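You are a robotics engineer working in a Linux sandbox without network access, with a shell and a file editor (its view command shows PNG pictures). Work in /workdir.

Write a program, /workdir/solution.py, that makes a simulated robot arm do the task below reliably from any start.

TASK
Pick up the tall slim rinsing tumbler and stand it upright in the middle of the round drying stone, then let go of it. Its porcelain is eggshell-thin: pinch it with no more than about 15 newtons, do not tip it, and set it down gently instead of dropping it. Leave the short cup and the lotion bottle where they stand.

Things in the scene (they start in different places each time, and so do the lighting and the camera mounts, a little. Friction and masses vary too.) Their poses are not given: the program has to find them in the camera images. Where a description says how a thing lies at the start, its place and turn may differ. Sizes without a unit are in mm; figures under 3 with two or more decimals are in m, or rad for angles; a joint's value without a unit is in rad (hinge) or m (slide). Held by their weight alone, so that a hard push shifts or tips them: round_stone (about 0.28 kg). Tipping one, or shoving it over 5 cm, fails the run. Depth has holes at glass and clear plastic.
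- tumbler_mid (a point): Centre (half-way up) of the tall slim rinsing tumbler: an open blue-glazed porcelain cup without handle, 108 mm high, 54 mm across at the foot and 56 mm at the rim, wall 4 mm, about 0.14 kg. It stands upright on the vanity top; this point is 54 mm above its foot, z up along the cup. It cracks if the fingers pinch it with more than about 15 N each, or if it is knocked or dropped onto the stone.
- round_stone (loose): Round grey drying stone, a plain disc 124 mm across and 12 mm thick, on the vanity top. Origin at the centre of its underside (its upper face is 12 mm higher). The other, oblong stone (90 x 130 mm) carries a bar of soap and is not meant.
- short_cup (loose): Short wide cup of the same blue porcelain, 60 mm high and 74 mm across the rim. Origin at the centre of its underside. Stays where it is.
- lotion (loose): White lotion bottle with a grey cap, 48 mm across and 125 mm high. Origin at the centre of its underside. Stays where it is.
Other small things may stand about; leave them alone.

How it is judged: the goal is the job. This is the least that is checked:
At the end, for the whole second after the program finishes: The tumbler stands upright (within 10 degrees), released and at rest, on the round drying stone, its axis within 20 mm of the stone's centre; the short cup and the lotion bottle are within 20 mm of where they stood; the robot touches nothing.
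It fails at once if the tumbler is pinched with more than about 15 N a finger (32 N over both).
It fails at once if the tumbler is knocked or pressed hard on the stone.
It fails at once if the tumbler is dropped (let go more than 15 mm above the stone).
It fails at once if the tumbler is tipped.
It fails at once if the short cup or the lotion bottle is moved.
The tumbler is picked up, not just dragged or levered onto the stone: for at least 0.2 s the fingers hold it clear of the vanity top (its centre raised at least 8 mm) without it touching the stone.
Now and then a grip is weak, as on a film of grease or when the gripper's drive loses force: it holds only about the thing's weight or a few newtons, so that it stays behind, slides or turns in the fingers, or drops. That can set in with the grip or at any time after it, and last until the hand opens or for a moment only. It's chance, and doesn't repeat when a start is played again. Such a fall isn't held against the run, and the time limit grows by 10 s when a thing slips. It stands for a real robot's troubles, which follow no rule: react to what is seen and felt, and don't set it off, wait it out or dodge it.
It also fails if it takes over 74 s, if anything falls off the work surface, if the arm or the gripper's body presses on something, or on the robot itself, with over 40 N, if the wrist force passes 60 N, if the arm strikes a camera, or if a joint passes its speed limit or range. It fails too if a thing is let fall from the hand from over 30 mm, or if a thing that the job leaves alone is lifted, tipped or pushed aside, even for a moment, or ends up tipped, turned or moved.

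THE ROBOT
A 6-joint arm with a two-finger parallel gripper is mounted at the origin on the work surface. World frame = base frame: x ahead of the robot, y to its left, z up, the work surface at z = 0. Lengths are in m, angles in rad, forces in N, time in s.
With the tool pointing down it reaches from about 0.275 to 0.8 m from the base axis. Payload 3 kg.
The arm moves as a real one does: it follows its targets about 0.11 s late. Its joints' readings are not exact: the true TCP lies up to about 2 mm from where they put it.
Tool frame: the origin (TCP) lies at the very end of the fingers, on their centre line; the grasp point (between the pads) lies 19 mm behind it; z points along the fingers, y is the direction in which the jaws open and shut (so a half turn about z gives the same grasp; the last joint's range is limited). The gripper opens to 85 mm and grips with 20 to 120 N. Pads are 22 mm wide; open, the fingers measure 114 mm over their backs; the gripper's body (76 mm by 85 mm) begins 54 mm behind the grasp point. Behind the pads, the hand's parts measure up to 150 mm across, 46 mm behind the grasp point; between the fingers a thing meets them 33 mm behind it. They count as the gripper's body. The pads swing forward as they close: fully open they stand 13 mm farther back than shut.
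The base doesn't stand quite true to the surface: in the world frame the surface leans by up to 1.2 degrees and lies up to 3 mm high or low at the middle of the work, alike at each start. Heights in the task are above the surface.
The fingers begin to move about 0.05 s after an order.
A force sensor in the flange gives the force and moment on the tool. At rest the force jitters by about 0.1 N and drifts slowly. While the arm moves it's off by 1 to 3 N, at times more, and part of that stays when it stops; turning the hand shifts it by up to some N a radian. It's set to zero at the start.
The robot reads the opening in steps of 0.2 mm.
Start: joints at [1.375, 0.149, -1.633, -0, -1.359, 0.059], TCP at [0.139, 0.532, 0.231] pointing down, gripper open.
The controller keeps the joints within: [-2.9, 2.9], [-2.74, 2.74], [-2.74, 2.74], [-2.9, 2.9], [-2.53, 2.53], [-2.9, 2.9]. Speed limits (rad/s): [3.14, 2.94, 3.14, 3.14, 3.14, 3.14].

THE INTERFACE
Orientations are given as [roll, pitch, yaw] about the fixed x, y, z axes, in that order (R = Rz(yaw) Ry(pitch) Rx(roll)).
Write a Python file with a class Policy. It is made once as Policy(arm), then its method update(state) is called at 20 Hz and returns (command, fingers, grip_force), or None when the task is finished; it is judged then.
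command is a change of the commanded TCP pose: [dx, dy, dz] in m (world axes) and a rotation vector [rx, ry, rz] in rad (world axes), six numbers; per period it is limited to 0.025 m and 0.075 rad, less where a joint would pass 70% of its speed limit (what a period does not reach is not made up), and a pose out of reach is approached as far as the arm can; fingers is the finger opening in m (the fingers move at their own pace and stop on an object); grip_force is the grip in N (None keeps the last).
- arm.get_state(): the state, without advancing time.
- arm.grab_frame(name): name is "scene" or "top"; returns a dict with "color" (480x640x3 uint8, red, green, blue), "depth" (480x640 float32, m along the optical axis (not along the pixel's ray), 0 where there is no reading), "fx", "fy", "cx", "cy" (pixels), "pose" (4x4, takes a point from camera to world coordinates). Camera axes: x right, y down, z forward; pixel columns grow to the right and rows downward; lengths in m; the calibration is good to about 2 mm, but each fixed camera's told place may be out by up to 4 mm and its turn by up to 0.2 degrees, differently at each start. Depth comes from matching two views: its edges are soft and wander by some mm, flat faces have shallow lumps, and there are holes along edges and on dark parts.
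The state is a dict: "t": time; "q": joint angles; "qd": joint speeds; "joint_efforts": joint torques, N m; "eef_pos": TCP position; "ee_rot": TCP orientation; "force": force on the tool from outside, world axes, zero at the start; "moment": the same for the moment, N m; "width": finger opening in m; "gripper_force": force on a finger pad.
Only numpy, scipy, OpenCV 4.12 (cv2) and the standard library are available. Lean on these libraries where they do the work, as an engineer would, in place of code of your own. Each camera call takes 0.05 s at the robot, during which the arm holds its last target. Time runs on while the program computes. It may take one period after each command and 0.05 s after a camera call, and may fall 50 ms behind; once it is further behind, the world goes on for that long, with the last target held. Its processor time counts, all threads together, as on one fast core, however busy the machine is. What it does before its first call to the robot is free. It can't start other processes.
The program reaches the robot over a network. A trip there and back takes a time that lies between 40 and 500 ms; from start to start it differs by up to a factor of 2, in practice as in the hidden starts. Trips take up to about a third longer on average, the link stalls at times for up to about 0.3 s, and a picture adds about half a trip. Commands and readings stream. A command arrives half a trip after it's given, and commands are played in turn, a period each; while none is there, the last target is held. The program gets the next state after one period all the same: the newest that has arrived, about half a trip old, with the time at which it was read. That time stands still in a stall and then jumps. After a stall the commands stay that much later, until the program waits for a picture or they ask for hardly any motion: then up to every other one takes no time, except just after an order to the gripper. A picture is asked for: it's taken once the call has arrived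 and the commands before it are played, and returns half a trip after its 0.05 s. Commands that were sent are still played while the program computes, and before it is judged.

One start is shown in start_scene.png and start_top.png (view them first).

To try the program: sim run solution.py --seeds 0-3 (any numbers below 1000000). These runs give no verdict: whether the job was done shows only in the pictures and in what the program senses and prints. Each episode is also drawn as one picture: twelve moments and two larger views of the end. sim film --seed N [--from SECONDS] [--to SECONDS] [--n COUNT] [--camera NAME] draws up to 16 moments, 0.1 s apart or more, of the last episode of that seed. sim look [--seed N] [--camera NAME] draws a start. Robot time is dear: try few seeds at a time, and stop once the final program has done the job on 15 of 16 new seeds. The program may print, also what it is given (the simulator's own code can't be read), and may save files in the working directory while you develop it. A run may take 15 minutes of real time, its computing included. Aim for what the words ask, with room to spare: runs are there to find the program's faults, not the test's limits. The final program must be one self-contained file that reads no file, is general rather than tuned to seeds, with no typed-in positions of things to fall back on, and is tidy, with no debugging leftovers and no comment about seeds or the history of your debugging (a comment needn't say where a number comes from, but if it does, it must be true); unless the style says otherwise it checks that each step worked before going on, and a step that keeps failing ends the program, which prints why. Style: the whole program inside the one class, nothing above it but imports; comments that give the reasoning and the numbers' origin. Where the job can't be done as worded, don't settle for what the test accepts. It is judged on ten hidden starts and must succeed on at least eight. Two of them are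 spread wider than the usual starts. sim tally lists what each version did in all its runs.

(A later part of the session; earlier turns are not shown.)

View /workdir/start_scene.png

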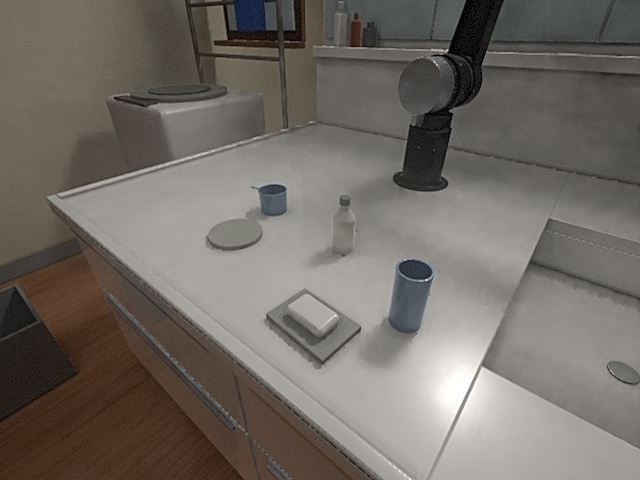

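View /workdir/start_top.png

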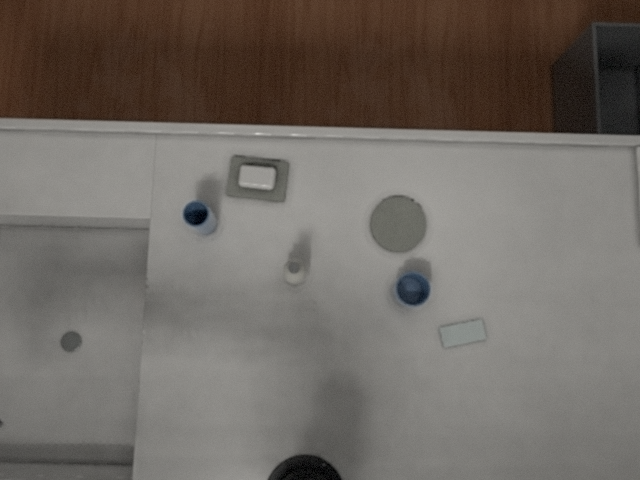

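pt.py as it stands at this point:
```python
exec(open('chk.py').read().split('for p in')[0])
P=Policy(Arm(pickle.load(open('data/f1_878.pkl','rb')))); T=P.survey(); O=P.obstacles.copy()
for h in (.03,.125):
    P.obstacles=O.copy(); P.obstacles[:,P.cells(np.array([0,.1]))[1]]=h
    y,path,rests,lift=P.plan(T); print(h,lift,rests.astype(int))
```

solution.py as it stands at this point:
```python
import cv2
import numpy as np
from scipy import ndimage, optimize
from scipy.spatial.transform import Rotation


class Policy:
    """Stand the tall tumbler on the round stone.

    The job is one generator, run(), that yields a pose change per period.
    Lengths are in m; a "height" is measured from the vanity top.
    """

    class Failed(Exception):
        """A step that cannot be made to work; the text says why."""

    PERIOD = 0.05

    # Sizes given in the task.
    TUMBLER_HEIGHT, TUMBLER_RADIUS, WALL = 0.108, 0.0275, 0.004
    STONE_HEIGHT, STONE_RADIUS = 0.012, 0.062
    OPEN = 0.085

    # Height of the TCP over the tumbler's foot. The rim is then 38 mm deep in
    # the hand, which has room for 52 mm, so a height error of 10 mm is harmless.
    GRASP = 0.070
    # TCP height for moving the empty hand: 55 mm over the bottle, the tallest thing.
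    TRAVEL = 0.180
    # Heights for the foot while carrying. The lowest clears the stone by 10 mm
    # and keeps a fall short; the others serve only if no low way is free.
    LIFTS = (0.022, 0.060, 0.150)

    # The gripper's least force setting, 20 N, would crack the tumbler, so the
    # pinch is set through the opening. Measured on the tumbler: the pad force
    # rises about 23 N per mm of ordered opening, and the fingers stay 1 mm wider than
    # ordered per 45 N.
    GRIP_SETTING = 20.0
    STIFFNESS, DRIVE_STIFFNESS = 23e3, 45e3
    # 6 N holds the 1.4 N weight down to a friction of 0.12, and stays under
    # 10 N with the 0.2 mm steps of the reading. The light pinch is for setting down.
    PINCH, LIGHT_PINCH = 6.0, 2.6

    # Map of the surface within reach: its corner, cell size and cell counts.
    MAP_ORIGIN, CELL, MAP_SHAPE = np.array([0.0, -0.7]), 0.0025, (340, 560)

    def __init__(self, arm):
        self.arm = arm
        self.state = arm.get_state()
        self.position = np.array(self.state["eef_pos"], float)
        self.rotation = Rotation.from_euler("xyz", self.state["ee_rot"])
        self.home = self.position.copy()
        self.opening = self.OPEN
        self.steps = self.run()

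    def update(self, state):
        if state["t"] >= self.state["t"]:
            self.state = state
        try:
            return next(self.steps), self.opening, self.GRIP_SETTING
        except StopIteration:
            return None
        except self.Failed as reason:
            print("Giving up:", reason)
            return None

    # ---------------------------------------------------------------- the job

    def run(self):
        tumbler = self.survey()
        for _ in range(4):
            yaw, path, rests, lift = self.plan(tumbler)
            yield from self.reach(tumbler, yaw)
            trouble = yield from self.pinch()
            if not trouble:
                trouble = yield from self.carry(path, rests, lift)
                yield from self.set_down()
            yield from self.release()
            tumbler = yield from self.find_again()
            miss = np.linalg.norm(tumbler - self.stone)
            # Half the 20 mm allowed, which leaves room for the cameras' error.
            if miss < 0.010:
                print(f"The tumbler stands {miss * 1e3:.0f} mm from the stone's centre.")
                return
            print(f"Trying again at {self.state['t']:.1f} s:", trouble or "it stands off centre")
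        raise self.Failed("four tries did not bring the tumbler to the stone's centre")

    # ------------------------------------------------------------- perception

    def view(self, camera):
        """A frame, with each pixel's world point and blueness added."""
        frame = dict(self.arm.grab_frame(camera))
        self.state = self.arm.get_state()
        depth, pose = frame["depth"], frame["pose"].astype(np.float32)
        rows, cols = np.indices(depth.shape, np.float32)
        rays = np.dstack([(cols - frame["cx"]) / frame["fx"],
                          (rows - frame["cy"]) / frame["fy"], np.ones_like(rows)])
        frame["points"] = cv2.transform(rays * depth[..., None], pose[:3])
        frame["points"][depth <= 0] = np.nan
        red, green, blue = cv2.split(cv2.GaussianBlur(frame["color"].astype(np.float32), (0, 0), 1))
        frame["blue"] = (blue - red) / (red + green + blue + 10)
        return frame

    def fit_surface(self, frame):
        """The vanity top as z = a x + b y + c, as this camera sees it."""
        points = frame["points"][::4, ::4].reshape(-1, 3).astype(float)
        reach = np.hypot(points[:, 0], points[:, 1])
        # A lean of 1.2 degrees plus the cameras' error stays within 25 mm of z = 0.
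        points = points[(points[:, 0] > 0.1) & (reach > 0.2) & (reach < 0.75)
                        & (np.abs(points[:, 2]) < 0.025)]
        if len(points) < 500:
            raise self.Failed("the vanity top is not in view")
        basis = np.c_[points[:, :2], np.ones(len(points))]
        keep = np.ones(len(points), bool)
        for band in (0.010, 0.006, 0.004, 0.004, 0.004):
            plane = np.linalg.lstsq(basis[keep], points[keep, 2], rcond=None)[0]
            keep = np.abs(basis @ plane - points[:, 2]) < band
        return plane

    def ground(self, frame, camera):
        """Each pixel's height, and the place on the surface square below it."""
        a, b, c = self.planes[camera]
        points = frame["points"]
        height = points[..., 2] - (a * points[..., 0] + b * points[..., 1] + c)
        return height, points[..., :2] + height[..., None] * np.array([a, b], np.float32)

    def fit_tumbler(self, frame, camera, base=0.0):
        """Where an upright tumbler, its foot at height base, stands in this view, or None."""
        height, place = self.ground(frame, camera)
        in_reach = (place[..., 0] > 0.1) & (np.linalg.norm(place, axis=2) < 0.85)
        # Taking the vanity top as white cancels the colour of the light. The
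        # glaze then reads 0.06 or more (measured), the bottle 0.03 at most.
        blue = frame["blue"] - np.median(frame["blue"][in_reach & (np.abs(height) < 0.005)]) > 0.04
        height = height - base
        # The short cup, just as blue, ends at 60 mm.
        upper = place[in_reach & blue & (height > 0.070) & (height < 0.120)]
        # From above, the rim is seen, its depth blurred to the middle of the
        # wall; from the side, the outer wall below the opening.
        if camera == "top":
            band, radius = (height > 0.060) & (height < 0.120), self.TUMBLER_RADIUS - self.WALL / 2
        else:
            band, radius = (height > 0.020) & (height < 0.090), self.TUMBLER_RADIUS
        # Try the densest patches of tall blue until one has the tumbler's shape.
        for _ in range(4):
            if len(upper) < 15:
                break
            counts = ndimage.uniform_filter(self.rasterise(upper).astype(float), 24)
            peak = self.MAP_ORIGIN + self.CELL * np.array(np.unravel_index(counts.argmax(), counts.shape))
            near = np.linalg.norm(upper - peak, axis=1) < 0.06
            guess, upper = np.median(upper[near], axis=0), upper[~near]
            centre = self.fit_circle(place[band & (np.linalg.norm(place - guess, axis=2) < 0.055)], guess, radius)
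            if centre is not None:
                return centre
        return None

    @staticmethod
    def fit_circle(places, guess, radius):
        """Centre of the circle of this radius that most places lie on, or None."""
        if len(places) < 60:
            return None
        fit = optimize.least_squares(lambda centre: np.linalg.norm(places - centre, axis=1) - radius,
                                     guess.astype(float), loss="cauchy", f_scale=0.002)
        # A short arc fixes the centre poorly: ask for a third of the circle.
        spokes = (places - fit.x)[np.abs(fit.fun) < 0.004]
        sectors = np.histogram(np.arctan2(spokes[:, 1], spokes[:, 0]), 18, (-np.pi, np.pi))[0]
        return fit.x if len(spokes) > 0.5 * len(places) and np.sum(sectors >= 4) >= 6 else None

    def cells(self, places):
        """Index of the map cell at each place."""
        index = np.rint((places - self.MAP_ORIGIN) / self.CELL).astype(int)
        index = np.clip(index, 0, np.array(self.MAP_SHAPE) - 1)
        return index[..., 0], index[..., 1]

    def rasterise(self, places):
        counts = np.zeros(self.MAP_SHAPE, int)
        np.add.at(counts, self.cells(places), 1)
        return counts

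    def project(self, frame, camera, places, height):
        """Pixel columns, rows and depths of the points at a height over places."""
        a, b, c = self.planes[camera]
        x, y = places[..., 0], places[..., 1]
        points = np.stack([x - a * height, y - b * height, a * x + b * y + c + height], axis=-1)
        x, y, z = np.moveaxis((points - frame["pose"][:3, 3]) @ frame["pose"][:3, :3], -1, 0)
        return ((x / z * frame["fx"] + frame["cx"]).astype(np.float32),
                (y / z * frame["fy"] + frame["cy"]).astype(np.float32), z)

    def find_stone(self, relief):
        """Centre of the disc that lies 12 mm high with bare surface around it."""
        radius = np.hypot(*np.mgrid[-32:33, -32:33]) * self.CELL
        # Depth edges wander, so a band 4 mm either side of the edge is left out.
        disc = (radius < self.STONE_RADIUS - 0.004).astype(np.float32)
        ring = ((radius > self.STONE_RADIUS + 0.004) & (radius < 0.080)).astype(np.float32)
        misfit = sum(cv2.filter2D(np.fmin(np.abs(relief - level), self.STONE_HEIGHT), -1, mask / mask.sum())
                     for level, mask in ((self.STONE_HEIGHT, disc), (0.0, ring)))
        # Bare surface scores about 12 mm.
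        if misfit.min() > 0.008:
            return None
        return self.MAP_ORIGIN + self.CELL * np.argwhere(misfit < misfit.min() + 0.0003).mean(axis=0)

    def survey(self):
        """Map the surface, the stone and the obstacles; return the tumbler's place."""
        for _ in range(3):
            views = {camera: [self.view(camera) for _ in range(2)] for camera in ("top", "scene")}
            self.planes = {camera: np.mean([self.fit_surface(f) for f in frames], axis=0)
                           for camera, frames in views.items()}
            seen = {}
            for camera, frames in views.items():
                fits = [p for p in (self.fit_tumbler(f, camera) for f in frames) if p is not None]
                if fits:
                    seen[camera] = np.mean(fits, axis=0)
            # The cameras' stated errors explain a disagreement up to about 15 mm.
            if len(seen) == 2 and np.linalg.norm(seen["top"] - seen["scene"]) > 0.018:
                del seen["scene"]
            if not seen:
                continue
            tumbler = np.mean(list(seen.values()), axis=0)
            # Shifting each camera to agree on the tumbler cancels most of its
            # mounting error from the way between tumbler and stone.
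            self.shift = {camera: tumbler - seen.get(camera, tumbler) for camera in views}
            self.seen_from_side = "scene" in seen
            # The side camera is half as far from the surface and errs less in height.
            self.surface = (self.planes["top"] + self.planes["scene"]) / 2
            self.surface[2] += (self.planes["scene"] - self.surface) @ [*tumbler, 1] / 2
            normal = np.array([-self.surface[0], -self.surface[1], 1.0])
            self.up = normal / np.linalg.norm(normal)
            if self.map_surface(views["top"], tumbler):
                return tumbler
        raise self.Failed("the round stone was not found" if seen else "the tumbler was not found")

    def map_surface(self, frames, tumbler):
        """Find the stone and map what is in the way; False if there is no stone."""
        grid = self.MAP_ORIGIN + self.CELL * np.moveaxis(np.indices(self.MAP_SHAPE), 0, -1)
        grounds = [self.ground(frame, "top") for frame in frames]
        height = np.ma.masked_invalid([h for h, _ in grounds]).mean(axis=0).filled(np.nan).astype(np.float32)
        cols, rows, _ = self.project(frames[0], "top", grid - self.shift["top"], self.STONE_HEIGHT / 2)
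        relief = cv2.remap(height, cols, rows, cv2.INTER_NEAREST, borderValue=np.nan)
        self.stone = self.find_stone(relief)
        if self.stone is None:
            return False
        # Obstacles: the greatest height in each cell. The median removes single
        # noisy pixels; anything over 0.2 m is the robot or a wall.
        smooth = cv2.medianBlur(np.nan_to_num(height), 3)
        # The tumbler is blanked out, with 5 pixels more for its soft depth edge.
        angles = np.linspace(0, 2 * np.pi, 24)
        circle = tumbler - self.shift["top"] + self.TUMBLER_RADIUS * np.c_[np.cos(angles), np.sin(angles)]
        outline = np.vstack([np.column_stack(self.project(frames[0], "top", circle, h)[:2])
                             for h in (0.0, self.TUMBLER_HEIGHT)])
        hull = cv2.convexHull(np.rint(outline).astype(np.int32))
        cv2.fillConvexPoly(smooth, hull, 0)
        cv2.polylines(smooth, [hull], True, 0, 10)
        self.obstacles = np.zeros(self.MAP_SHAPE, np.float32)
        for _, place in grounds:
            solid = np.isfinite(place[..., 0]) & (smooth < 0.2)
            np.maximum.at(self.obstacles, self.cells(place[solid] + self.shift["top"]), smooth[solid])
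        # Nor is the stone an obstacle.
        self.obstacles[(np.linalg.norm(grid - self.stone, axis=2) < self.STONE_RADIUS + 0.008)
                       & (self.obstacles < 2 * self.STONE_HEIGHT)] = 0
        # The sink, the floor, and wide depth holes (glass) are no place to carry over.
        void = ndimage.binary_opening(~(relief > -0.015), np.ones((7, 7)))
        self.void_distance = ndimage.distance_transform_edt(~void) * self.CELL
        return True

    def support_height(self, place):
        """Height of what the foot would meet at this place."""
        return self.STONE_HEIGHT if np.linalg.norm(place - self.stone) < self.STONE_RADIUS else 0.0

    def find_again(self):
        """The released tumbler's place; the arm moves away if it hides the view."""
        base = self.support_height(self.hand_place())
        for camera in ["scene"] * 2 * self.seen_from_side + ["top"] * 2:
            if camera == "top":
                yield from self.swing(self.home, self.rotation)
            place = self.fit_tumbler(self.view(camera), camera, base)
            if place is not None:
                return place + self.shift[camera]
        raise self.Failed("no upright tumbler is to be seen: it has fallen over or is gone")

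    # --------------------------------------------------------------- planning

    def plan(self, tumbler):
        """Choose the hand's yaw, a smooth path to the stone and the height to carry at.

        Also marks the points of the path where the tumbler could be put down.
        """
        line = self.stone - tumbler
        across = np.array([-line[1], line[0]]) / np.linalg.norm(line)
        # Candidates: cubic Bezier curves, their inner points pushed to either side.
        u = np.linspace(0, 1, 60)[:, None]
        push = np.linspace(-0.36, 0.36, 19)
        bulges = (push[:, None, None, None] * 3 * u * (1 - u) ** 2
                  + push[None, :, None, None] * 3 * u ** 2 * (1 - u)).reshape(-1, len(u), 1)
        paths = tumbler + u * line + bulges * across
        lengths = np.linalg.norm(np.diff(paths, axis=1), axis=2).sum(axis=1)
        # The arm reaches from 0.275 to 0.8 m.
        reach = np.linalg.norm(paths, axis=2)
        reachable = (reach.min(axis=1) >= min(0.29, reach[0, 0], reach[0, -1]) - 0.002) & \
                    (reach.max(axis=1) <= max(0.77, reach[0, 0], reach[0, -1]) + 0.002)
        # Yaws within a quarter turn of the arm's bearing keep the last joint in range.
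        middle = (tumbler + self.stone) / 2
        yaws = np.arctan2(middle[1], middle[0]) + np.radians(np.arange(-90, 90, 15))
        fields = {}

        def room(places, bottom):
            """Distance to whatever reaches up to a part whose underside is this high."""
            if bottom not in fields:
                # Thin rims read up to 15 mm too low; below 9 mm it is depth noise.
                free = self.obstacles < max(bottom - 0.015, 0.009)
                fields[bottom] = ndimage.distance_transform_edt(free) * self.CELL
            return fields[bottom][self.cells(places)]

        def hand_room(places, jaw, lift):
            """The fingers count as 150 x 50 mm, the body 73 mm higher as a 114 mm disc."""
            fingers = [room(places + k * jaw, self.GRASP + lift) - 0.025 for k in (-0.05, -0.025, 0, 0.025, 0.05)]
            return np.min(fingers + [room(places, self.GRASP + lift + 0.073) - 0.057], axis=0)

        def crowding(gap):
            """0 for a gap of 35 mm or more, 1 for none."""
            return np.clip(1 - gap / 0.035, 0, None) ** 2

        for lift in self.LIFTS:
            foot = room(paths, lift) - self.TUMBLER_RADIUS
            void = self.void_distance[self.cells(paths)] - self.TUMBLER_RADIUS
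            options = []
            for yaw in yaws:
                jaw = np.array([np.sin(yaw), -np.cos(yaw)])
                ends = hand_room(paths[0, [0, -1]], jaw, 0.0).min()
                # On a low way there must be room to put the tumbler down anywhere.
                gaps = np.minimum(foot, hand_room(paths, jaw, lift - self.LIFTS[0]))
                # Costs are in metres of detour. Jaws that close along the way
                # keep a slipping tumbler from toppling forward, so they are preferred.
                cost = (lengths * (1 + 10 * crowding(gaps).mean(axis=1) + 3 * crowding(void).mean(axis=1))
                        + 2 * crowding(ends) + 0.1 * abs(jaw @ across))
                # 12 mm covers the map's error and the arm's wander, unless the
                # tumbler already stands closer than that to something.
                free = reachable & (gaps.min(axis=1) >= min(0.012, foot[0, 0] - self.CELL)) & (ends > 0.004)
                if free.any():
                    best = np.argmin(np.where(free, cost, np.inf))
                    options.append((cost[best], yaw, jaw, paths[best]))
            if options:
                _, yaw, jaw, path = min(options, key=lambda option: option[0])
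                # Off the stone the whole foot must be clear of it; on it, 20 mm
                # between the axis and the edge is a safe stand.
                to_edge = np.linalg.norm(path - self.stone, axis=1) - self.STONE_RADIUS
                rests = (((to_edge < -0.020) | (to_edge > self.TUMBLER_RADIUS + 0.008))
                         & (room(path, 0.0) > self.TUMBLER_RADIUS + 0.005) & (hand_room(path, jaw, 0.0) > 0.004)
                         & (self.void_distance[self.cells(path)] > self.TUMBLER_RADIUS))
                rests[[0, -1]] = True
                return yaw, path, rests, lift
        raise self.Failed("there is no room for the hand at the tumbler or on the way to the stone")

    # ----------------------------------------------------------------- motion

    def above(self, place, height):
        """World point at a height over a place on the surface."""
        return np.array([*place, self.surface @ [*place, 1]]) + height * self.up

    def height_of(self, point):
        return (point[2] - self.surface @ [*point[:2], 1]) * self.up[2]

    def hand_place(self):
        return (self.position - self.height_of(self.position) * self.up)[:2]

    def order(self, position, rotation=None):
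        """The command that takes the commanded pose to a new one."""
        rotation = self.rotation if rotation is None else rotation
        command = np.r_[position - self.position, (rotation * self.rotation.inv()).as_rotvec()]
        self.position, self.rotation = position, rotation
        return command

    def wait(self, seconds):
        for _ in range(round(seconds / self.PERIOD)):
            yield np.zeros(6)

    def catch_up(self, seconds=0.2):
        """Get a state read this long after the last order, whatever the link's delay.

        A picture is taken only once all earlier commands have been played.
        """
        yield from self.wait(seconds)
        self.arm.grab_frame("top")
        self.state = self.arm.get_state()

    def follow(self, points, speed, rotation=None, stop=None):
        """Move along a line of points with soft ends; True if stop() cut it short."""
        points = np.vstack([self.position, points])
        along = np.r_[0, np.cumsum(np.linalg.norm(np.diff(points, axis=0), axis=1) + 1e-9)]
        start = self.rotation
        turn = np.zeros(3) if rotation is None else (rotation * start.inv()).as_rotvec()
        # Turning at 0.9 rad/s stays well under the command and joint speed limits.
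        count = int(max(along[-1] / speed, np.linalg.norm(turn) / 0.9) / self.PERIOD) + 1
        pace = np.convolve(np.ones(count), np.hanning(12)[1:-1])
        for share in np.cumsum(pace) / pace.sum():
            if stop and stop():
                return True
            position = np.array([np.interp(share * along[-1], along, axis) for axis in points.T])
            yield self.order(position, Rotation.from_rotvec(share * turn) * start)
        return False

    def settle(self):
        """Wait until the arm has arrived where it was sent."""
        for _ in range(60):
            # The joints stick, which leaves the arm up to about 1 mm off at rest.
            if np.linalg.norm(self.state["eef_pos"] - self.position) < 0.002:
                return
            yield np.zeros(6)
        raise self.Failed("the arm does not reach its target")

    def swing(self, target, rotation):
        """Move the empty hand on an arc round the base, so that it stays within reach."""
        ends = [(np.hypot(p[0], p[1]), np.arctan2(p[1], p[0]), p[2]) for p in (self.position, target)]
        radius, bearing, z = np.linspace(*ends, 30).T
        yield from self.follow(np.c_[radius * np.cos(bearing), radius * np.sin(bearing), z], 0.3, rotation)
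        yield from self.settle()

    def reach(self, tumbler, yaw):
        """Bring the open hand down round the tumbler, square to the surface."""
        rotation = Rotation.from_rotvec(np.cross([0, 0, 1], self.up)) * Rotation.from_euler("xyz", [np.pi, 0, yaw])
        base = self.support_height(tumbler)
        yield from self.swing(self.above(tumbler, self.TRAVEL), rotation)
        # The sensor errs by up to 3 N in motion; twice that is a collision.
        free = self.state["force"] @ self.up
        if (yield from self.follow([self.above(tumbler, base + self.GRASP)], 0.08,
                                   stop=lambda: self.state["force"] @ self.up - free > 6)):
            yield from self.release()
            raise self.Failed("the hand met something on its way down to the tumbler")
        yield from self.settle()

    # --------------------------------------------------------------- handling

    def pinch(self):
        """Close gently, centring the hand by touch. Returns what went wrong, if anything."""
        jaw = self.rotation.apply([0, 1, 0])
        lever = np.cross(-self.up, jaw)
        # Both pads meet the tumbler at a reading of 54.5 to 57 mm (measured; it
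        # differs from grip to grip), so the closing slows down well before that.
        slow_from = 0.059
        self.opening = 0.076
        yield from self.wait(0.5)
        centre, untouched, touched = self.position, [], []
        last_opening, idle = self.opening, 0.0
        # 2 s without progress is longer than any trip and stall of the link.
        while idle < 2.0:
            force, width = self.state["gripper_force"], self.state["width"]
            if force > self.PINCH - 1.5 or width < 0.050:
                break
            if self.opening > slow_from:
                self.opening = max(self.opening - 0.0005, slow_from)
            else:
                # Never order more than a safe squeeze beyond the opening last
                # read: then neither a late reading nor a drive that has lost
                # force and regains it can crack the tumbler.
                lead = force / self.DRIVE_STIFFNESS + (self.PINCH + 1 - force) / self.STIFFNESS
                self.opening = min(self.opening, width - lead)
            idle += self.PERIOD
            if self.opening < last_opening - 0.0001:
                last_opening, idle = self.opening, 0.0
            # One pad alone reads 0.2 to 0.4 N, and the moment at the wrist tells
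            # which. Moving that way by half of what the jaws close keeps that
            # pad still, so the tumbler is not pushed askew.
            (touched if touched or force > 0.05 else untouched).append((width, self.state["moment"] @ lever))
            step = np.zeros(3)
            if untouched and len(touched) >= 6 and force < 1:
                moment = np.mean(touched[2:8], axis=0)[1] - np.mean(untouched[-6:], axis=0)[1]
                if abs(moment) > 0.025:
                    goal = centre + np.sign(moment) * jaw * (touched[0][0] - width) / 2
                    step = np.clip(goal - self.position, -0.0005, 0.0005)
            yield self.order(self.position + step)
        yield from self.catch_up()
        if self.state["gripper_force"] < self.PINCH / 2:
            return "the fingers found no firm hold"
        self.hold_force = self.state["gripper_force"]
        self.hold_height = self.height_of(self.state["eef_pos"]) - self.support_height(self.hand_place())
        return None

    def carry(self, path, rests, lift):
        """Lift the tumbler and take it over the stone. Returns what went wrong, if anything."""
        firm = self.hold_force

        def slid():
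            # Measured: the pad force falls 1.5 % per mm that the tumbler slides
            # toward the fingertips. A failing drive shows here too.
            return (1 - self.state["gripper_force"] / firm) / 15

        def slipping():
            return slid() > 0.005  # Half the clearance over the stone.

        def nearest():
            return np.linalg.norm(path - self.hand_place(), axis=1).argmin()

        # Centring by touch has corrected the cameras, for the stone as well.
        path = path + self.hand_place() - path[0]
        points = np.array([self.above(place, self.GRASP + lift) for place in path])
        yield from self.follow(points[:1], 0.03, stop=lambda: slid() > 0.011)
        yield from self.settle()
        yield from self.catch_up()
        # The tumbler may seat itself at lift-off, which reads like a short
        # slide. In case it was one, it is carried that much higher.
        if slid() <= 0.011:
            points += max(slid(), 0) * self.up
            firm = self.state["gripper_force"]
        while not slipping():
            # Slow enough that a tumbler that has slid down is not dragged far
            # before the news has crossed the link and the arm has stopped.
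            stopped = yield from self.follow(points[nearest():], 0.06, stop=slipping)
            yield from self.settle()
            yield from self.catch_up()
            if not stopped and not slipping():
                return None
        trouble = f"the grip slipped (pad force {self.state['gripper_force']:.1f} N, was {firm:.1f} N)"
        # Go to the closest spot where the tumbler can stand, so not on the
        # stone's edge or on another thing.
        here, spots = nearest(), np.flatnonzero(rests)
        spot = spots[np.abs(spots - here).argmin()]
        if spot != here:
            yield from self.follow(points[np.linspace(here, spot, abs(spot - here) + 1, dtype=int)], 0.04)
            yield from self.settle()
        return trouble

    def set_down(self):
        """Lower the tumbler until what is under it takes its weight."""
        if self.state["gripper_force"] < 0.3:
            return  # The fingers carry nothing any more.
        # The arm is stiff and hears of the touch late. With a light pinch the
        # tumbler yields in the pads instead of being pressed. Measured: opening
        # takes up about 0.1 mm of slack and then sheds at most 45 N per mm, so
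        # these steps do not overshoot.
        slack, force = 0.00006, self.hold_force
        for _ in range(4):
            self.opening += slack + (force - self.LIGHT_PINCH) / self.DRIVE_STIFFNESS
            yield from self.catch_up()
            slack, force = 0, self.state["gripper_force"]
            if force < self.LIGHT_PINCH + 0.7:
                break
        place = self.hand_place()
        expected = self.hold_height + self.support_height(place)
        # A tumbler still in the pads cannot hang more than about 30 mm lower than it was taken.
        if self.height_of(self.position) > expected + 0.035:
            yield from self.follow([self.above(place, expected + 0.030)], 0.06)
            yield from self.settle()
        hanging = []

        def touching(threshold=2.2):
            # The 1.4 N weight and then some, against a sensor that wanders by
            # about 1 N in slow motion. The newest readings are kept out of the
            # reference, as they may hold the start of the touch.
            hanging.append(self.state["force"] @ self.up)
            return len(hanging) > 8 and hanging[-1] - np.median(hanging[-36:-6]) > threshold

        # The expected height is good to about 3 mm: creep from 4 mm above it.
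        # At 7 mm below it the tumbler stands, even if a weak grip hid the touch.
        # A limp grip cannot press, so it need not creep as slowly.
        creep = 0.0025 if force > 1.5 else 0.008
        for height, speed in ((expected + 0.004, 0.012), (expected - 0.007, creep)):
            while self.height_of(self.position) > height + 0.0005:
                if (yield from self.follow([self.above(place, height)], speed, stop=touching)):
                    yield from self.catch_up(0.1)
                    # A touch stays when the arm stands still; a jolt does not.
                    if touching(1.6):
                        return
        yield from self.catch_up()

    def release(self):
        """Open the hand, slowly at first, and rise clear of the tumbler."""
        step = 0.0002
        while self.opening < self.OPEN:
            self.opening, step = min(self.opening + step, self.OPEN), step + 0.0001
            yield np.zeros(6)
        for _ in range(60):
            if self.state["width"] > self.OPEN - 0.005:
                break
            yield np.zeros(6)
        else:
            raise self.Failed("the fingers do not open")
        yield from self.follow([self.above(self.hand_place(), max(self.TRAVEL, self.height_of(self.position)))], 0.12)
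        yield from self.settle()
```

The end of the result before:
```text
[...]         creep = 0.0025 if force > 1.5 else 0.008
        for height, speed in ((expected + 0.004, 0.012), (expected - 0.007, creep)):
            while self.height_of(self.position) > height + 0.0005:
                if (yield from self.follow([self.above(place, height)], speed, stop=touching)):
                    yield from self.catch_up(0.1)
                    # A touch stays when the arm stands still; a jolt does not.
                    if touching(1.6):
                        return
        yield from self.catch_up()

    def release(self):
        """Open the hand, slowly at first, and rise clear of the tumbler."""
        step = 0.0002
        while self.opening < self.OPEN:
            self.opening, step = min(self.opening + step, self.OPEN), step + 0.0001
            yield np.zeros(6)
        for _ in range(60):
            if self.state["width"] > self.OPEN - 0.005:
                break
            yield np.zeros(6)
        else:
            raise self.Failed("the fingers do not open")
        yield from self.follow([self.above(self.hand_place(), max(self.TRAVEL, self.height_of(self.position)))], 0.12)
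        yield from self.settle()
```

```bash
cd /workdir; python3 - <<'E'
s=open('solution.py').read()
def rep(a,b):
    global s
    assert s.count(a)==1,a
    s=s.replace(a,b)
i=s.index("        # Yaws within a quarter"); j=s.index("        fields = {}")
s=s[:i]+'''        # Half a turn holds every grasp. This half lies within half a turn of
        # the start, and keeps the last joint in range ahead of the robot.
        yaws = np.radians(np.arange(-75, 105, 15))
'''+s[j:]
rep('''    # Heights for the foot while carrying. The lowest clears the stone by 10 mm
    # and keeps a fall short; the others serve only if no low way is free.
    LIFTS = (0.022, 0.060, 0.150)''','''    # Heights for the foot while carrying. The low one clears the stone by 10 mm
    # and keeps a fall short; the high one clears the bottle by 25 mm and serves
    # only if no low way is free.
    LIFTS = (0.022, 0.150)''')
rep('''    # rises about 23 N per mm of ordered opening, and the fingers stay 1 mm wider than
    # ordered per 45 N.''','''    # rises about 23 N per mm of ordered closing, and the fingers stay 1 mm wider
    # than ordered per 45 N.''')
rep('''and stays under
    # 10 N with the 0.2 mm steps of the reading. The light pinch is for setting down.''','''and the reading's
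    # 0.2 mm steps add at most some 4 N. The light pinch is for setting down.''')
rep("the bottle 0.03 at most.","the bottle up to about 0.03.")
rep("Pixel columns, rows and depths of","Pixel columns and rows of")
rep('''.astype(np.float32), z)''','''.astype(np.float32))''')
rep("cols, rows, _ = self.project","cols, rows = self.project")
rep("circle, h)[:2])","circle, h))")
rep('''        self.opening = self.OPEN
        self.steps''','''        self.opening = self.OPEN
        self.hardest_pinch = 0.0
        self.steps''')
rep('''            self.state = state
''','''            self.state = state
        self.hardest_pinch = max(self.hardest_pinch, self.state["gripper_force"])
''')
rep('''print(f"The tumbler stands {miss * 1e3:.0f} mm from the stone's centre.")''','''print(f"The tumbler stands {miss * 1e3:.0f} mm from the stone's centre;",
                      f"the hardest pinch was {self.hardest_pinch:.1f} N.")''')
rep("# Nor is the stone an obstacle.","# The round stone is no obstacle either.")
open('solution.py','w').write(s)
E
python3 pt.py >/dev/null && sim run solution.py --seeds 100-107
```

```text
seed 100: ran (34.81 s, 0.31 s of it while the program computed)
  peaks (forces smoothed over 0.04 s; joint_speed as a share of its limit): {'wrist_N': 7.74, 'joint_speed': 0.17}
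  printed:
    The tumbler stands 1 mm from the stone's centre; the hardest pinch was 7.1 N.
seed 101: ran (34.83 s, 0.32 s of it while the program computed)
  peaks (forces smoothed over 0.04 s; joint_speed as a share of its limit): {'wrist_N': 6.34, 'joint_speed': 0.17}
  printed:
    The tumbler stands 2 mm from the stone's centre; the hardest pinch was 6.6 N.
seed 102: ran (32.21 s, 0.31 s of it while the program computed)
  peaks (forces smoothed over 0.04 s; joint_speed as a share of its limit): {'wrist_N': 7.16, 'joint_speed': 0.17}
  printed:
    The tumbler stands 1 mm from the stone's centre; the hardest pinch was 5.2 N.
seed 103: ran (28.85 s, 0.3 s of it while the program computed)
  peaks (forces smoothed over 0.04 s; joint_speed as a share of its limit): {'wrist_N': 8.19, 'joint_speed': 0.19}
  printed:
    The tumbler stands 1 mm from the stone's centre; the hardest pinch was 5.8 N.
seed 104: ran (26.6 s, 0.3 s of it while the program computed)
  peaks (forces smoothed over 0.04 s; joint_speed as a share of its limit): {'wrist_N': 6.83, 'joint_speed': 0.21}
  printed:
    The tumbler stands 2 mm from the stone's centre; the hardest pinch was 5.0 N.
seed 105: ran (37.25 s, 0.26 s of it while the program computed)
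  peaks (forces smoothed over 0.04 s; joint_speed as a share of its limit): {'wrist_N': 7.1, 'joint_speed': 0.2}
  printed:
    The tumbler stands 1 mm from the stone's centre; the hardest pinch was 6.4 N.
seed 106: ran (30.07 s, 0.29 s of it while the program computed)
  peaks (forces smoothed over 0.04 s; joint_speed as a share of its limit): {'wrist_N': 6.69, 'joint_speed': 0.17}
  printed:
    The tumbler stands 1 mm from the stone's centre; the hardest pinch was 5.1 N.
seed 107: ran (31.47 s, 0.32 s of it while the program computed)
  peaks (forces smoothed over 0.04 s; joint_speed as a share of its limit): {'wrist_N': 5.61, 'joint_speed': 0.17}
  printed:
    The tumbler stands 2 mm from the stone's centre; the hardest pinch was 7.8 N.
seed 100 drawn, picture: /workdir/pics/film_28_100.png
seed 101 drawn, picture: /workdir/pics/film_28_101.png
seed 102 drawn, picture: /workdir/pics/film_28_102.png
seed 103 drawn, picture: /workdir/pics/film_28_103.png
seed 104 drawn, picture: /workdir/pics/film_28_104.png
seed 105 drawn, picture: /workdir/pics/film_28_105.png
seed 106 drawn, picture: /workdir/pics/film_28_106.png
seed 107 drawn, picture: /workdir/pics/film_28_107.png
8 run
```

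```bash
cd /workdir; sim run solution.py --seeds 108-115 | grep -v drawn; sim tally | tail -3; python3 - <<'E'
import cv2,glob,numpy as np
ims=[]
for k in range(100,116):
    im=cv2.imread(sorted(glob.glob('pics/film_*_%d.png'%k))[-1])[675:,600:][110:380,120:540].copy(); cv2.putText(im,str(k),(5,20),0,.7,(0,255,255),2); ims.append(im)
cv2.imwrite('a.png',np.vstack([np.hstack(ims[i:i+4]) for i in range(0,16,4)]))
E
```

View /workdir/a.png

```text
seed 108: ran (29.57 s, 0.34 s of it while the program computed)
  peaks (forces smoothed over 0.04 s; joint_speed as a share of its limit): {'wrist_N': 8.34, 'joint_speed': 0.18}
  printed:
    The tumbler stands 2 mm from the stone's centre; the hardest pinch was 8.4 N.
seed 109: ran (37.13 s, 0.28 s of it while the program computed)
  peaks (forces smoothed over 0.04 s; joint_speed as a share of its limit): {'wrist_N': 7.22, 'joint_speed': 0.17}
  printed:
    The tumbler stands 0 mm from the stone's centre; the hardest pinch was 6.6 N.
seed 110: ran (33.49 s, 0.33 s of it while the program computed)
  peaks (forces smoothed over 0.04 s; joint_speed as a share of its limit): {'wrist_N': 6.35, 'joint_speed': 0.18}
  printed:
    The tumbler stands 2 mm from the stone's centre; the hardest pinch was 5.7 N.
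seed 111: ran (26.85 s, 0.33 s of it while the program computed)
  peaks (forces smoothed over 0.04 s; joint_speed as a share of its limit): {'wrist_N': 7.05, 'joint_speed': 0.18}
  printed:
    The tumbler stands 2 mm from the stone's centre; the hardest pinch was 6.4 N.
seed 112: ran (31.47 s, 0.26 s of it while the program computed)
  peaks (forces smoothed over 0.04 s; joint_speed as a share of its limit): {'wrist_N': 6.93, 'joint_speed': 0.2}
  printed:
    The tumbler stands 1 mm from the stone's centre; the hardest pinch was 7.4 N.
seed 113: ran (34.15 s, 0.25 s of it while the program computed)
  peaks (forces smoothed over 0.04 s; joint_speed as a share of its limit): {'wrist_N': 7.98, 'joint_speed': 0.19}
  printed:
    The tumbler stands 1 mm from the stone's centre; the hardest pinch was 7.2 N.
seed 114: ran (37.38 s, 0.26 s of it while the program computed)
  peaks (forces smoothed over 0.04 s; joint_speed as a share of its limit): {'wrist_N': 4.96, 'joint_speed': 0.17}
  printed:
    The tumbler stands 3 mm from the stone's centre; the hardest pinch was 5.7 N.
seed 115: ran (33.1 s, 0.28 s of it while the program computed)
  peaks (forces smoothed over 0.04 s; joint_speed as a share of its limit): {'wrist_N': 7.71, 'joint_speed': 0.19}
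  printed:
    The tumbler stands 2 mm from the stone's centre; the hardest pinch was 6.2 N.
8 run
version 8, dev.py: 1 runs, on seeds 11; peak wrist force 8 N, highest fall 2 mm, largest shift of a thing to be left alone 0 mm
version 9, dev.py: 1 runs, on seeds 12; peak wrist force 11 N, highest fall 0 mm, largest shift of a thing to be left alone 0 mm
version 10, solution.py as it stands: 16 runs, on seeds 100-115; peak wrist force 8 N, highest fall 0 mm, largest shift of a thing to be left alone 0 mm
```

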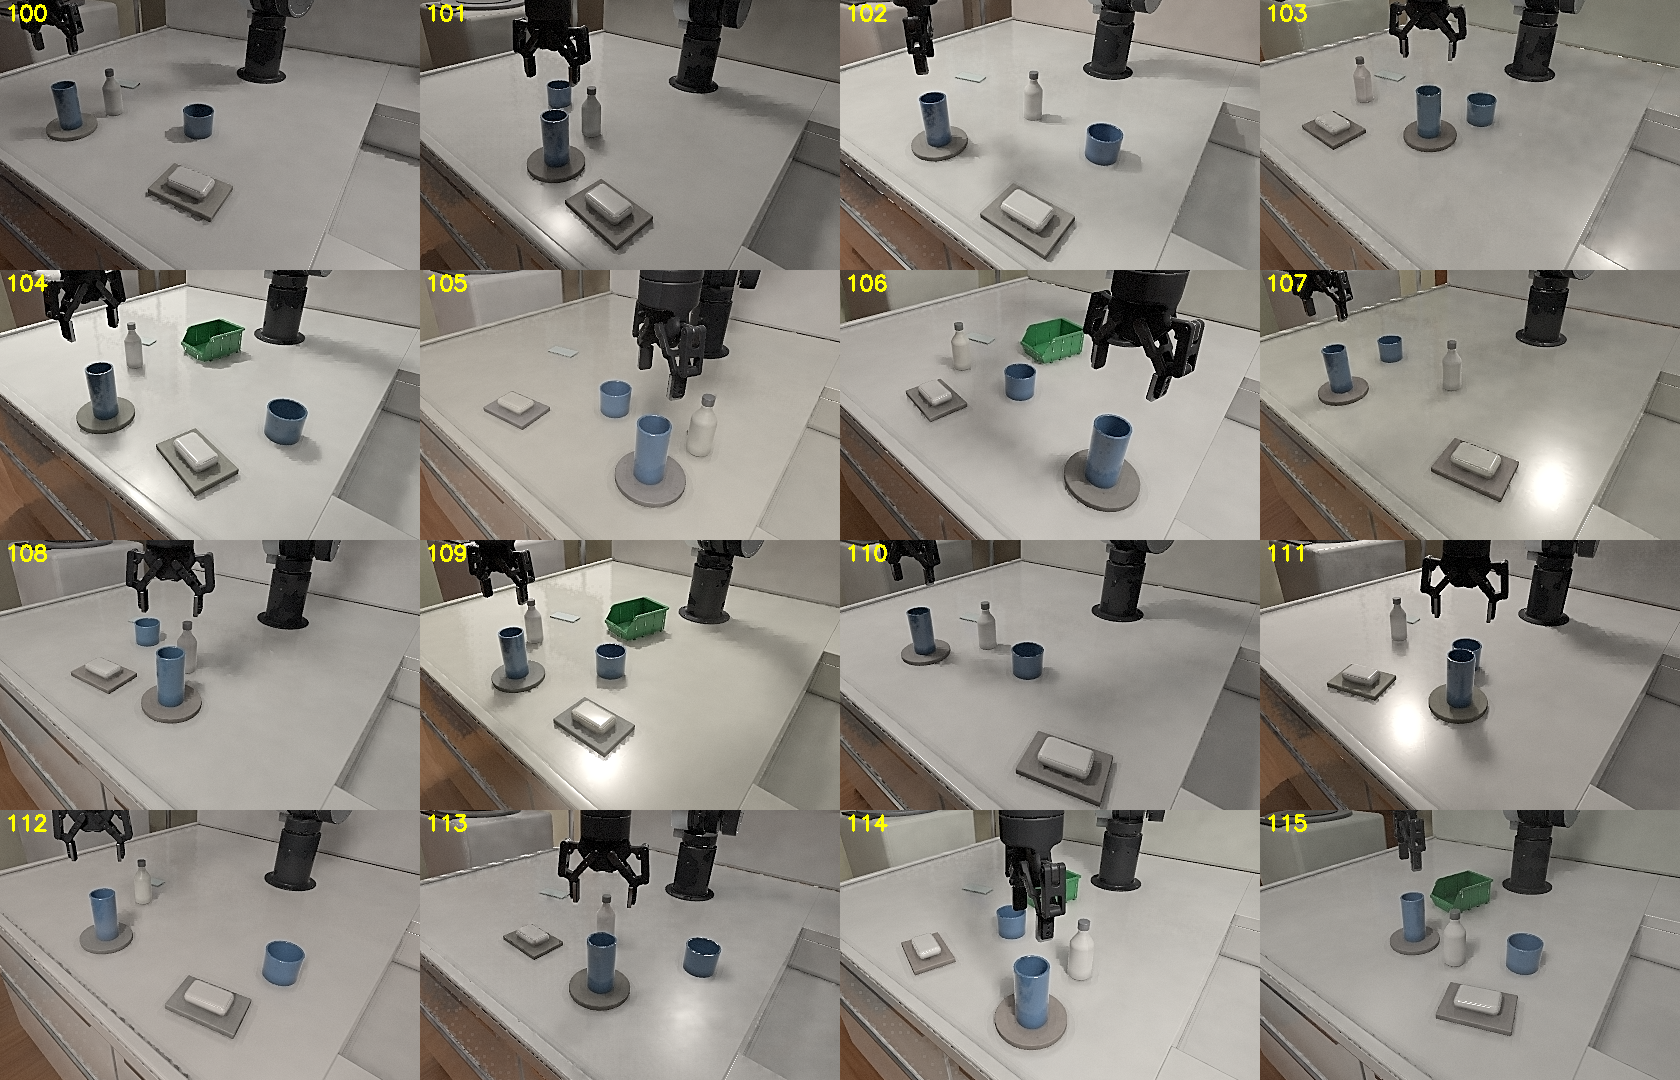

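```bash
cd /workdir; sim tally; rm -rf data __pycache__ a.png b.png x?.txt rec.py v.py v2.py exp.py exp2.py pl.py off.py mk.py dev.py sm.py chk.py pt.py; ls
```

```text
version 1, rec.py: 6 runs, on seeds 0-5; peak wrist force 0 N, highest fall 0 mm, largest shift of a thing to be left alone 0 mm
version 2, exp.py: 1 runs, on seeds 0; peak wrist force 29 N, highest fall 0 mm, largest shift of a thing to be left alone 0 mm
version 3, exp2.py: 1 runs, on seeds 3; peak wrist force 1 N, highest fall 0 mm, largest shift of a thing to be left alone 0 mm
version 4, dev.py: 1 runs, on seeds 3; peak wrist force 6 N, highest fall 0 mm, largest shift of a thing to be left alone 0 mm
version 5, dev.py: 4 runs, on seeds 0-3; peak wrist force 8 N, highest fall 0 mm, largest shift of a thing to be left alone 0 mm
version 6, dev.py: 4 runs, on seeds 6-9; peak wrist force 12 N, highest fall 0 mm, largest shift of a thing to be left alone 0 mm
version 7, dev.py: 1 runs, on seeds 10; peak wrist force 11 N, highest fall 0 mm, largest shift of a thing to be left alone 0 mm
version 8, dev.py: 1 runs, on seeds 11; peak wrist force 8 N, highest fall 2 mm, largest shift of a thing to be left alone 0 mm
version 9, dev.py: 1 runs, on seeds 12; peak wrist force 11 N, highest fall 0 mm, largest shift of a thing to be left alone 0 mm
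version 10, solution.py as it stands: 16 runs, on seeds 100-115; peak wrist force 8 N, highest fall 0 mm, largest shift of a thing to be left alone 0 mm
pics
solution.py
start_scene.png
start_top.png
```

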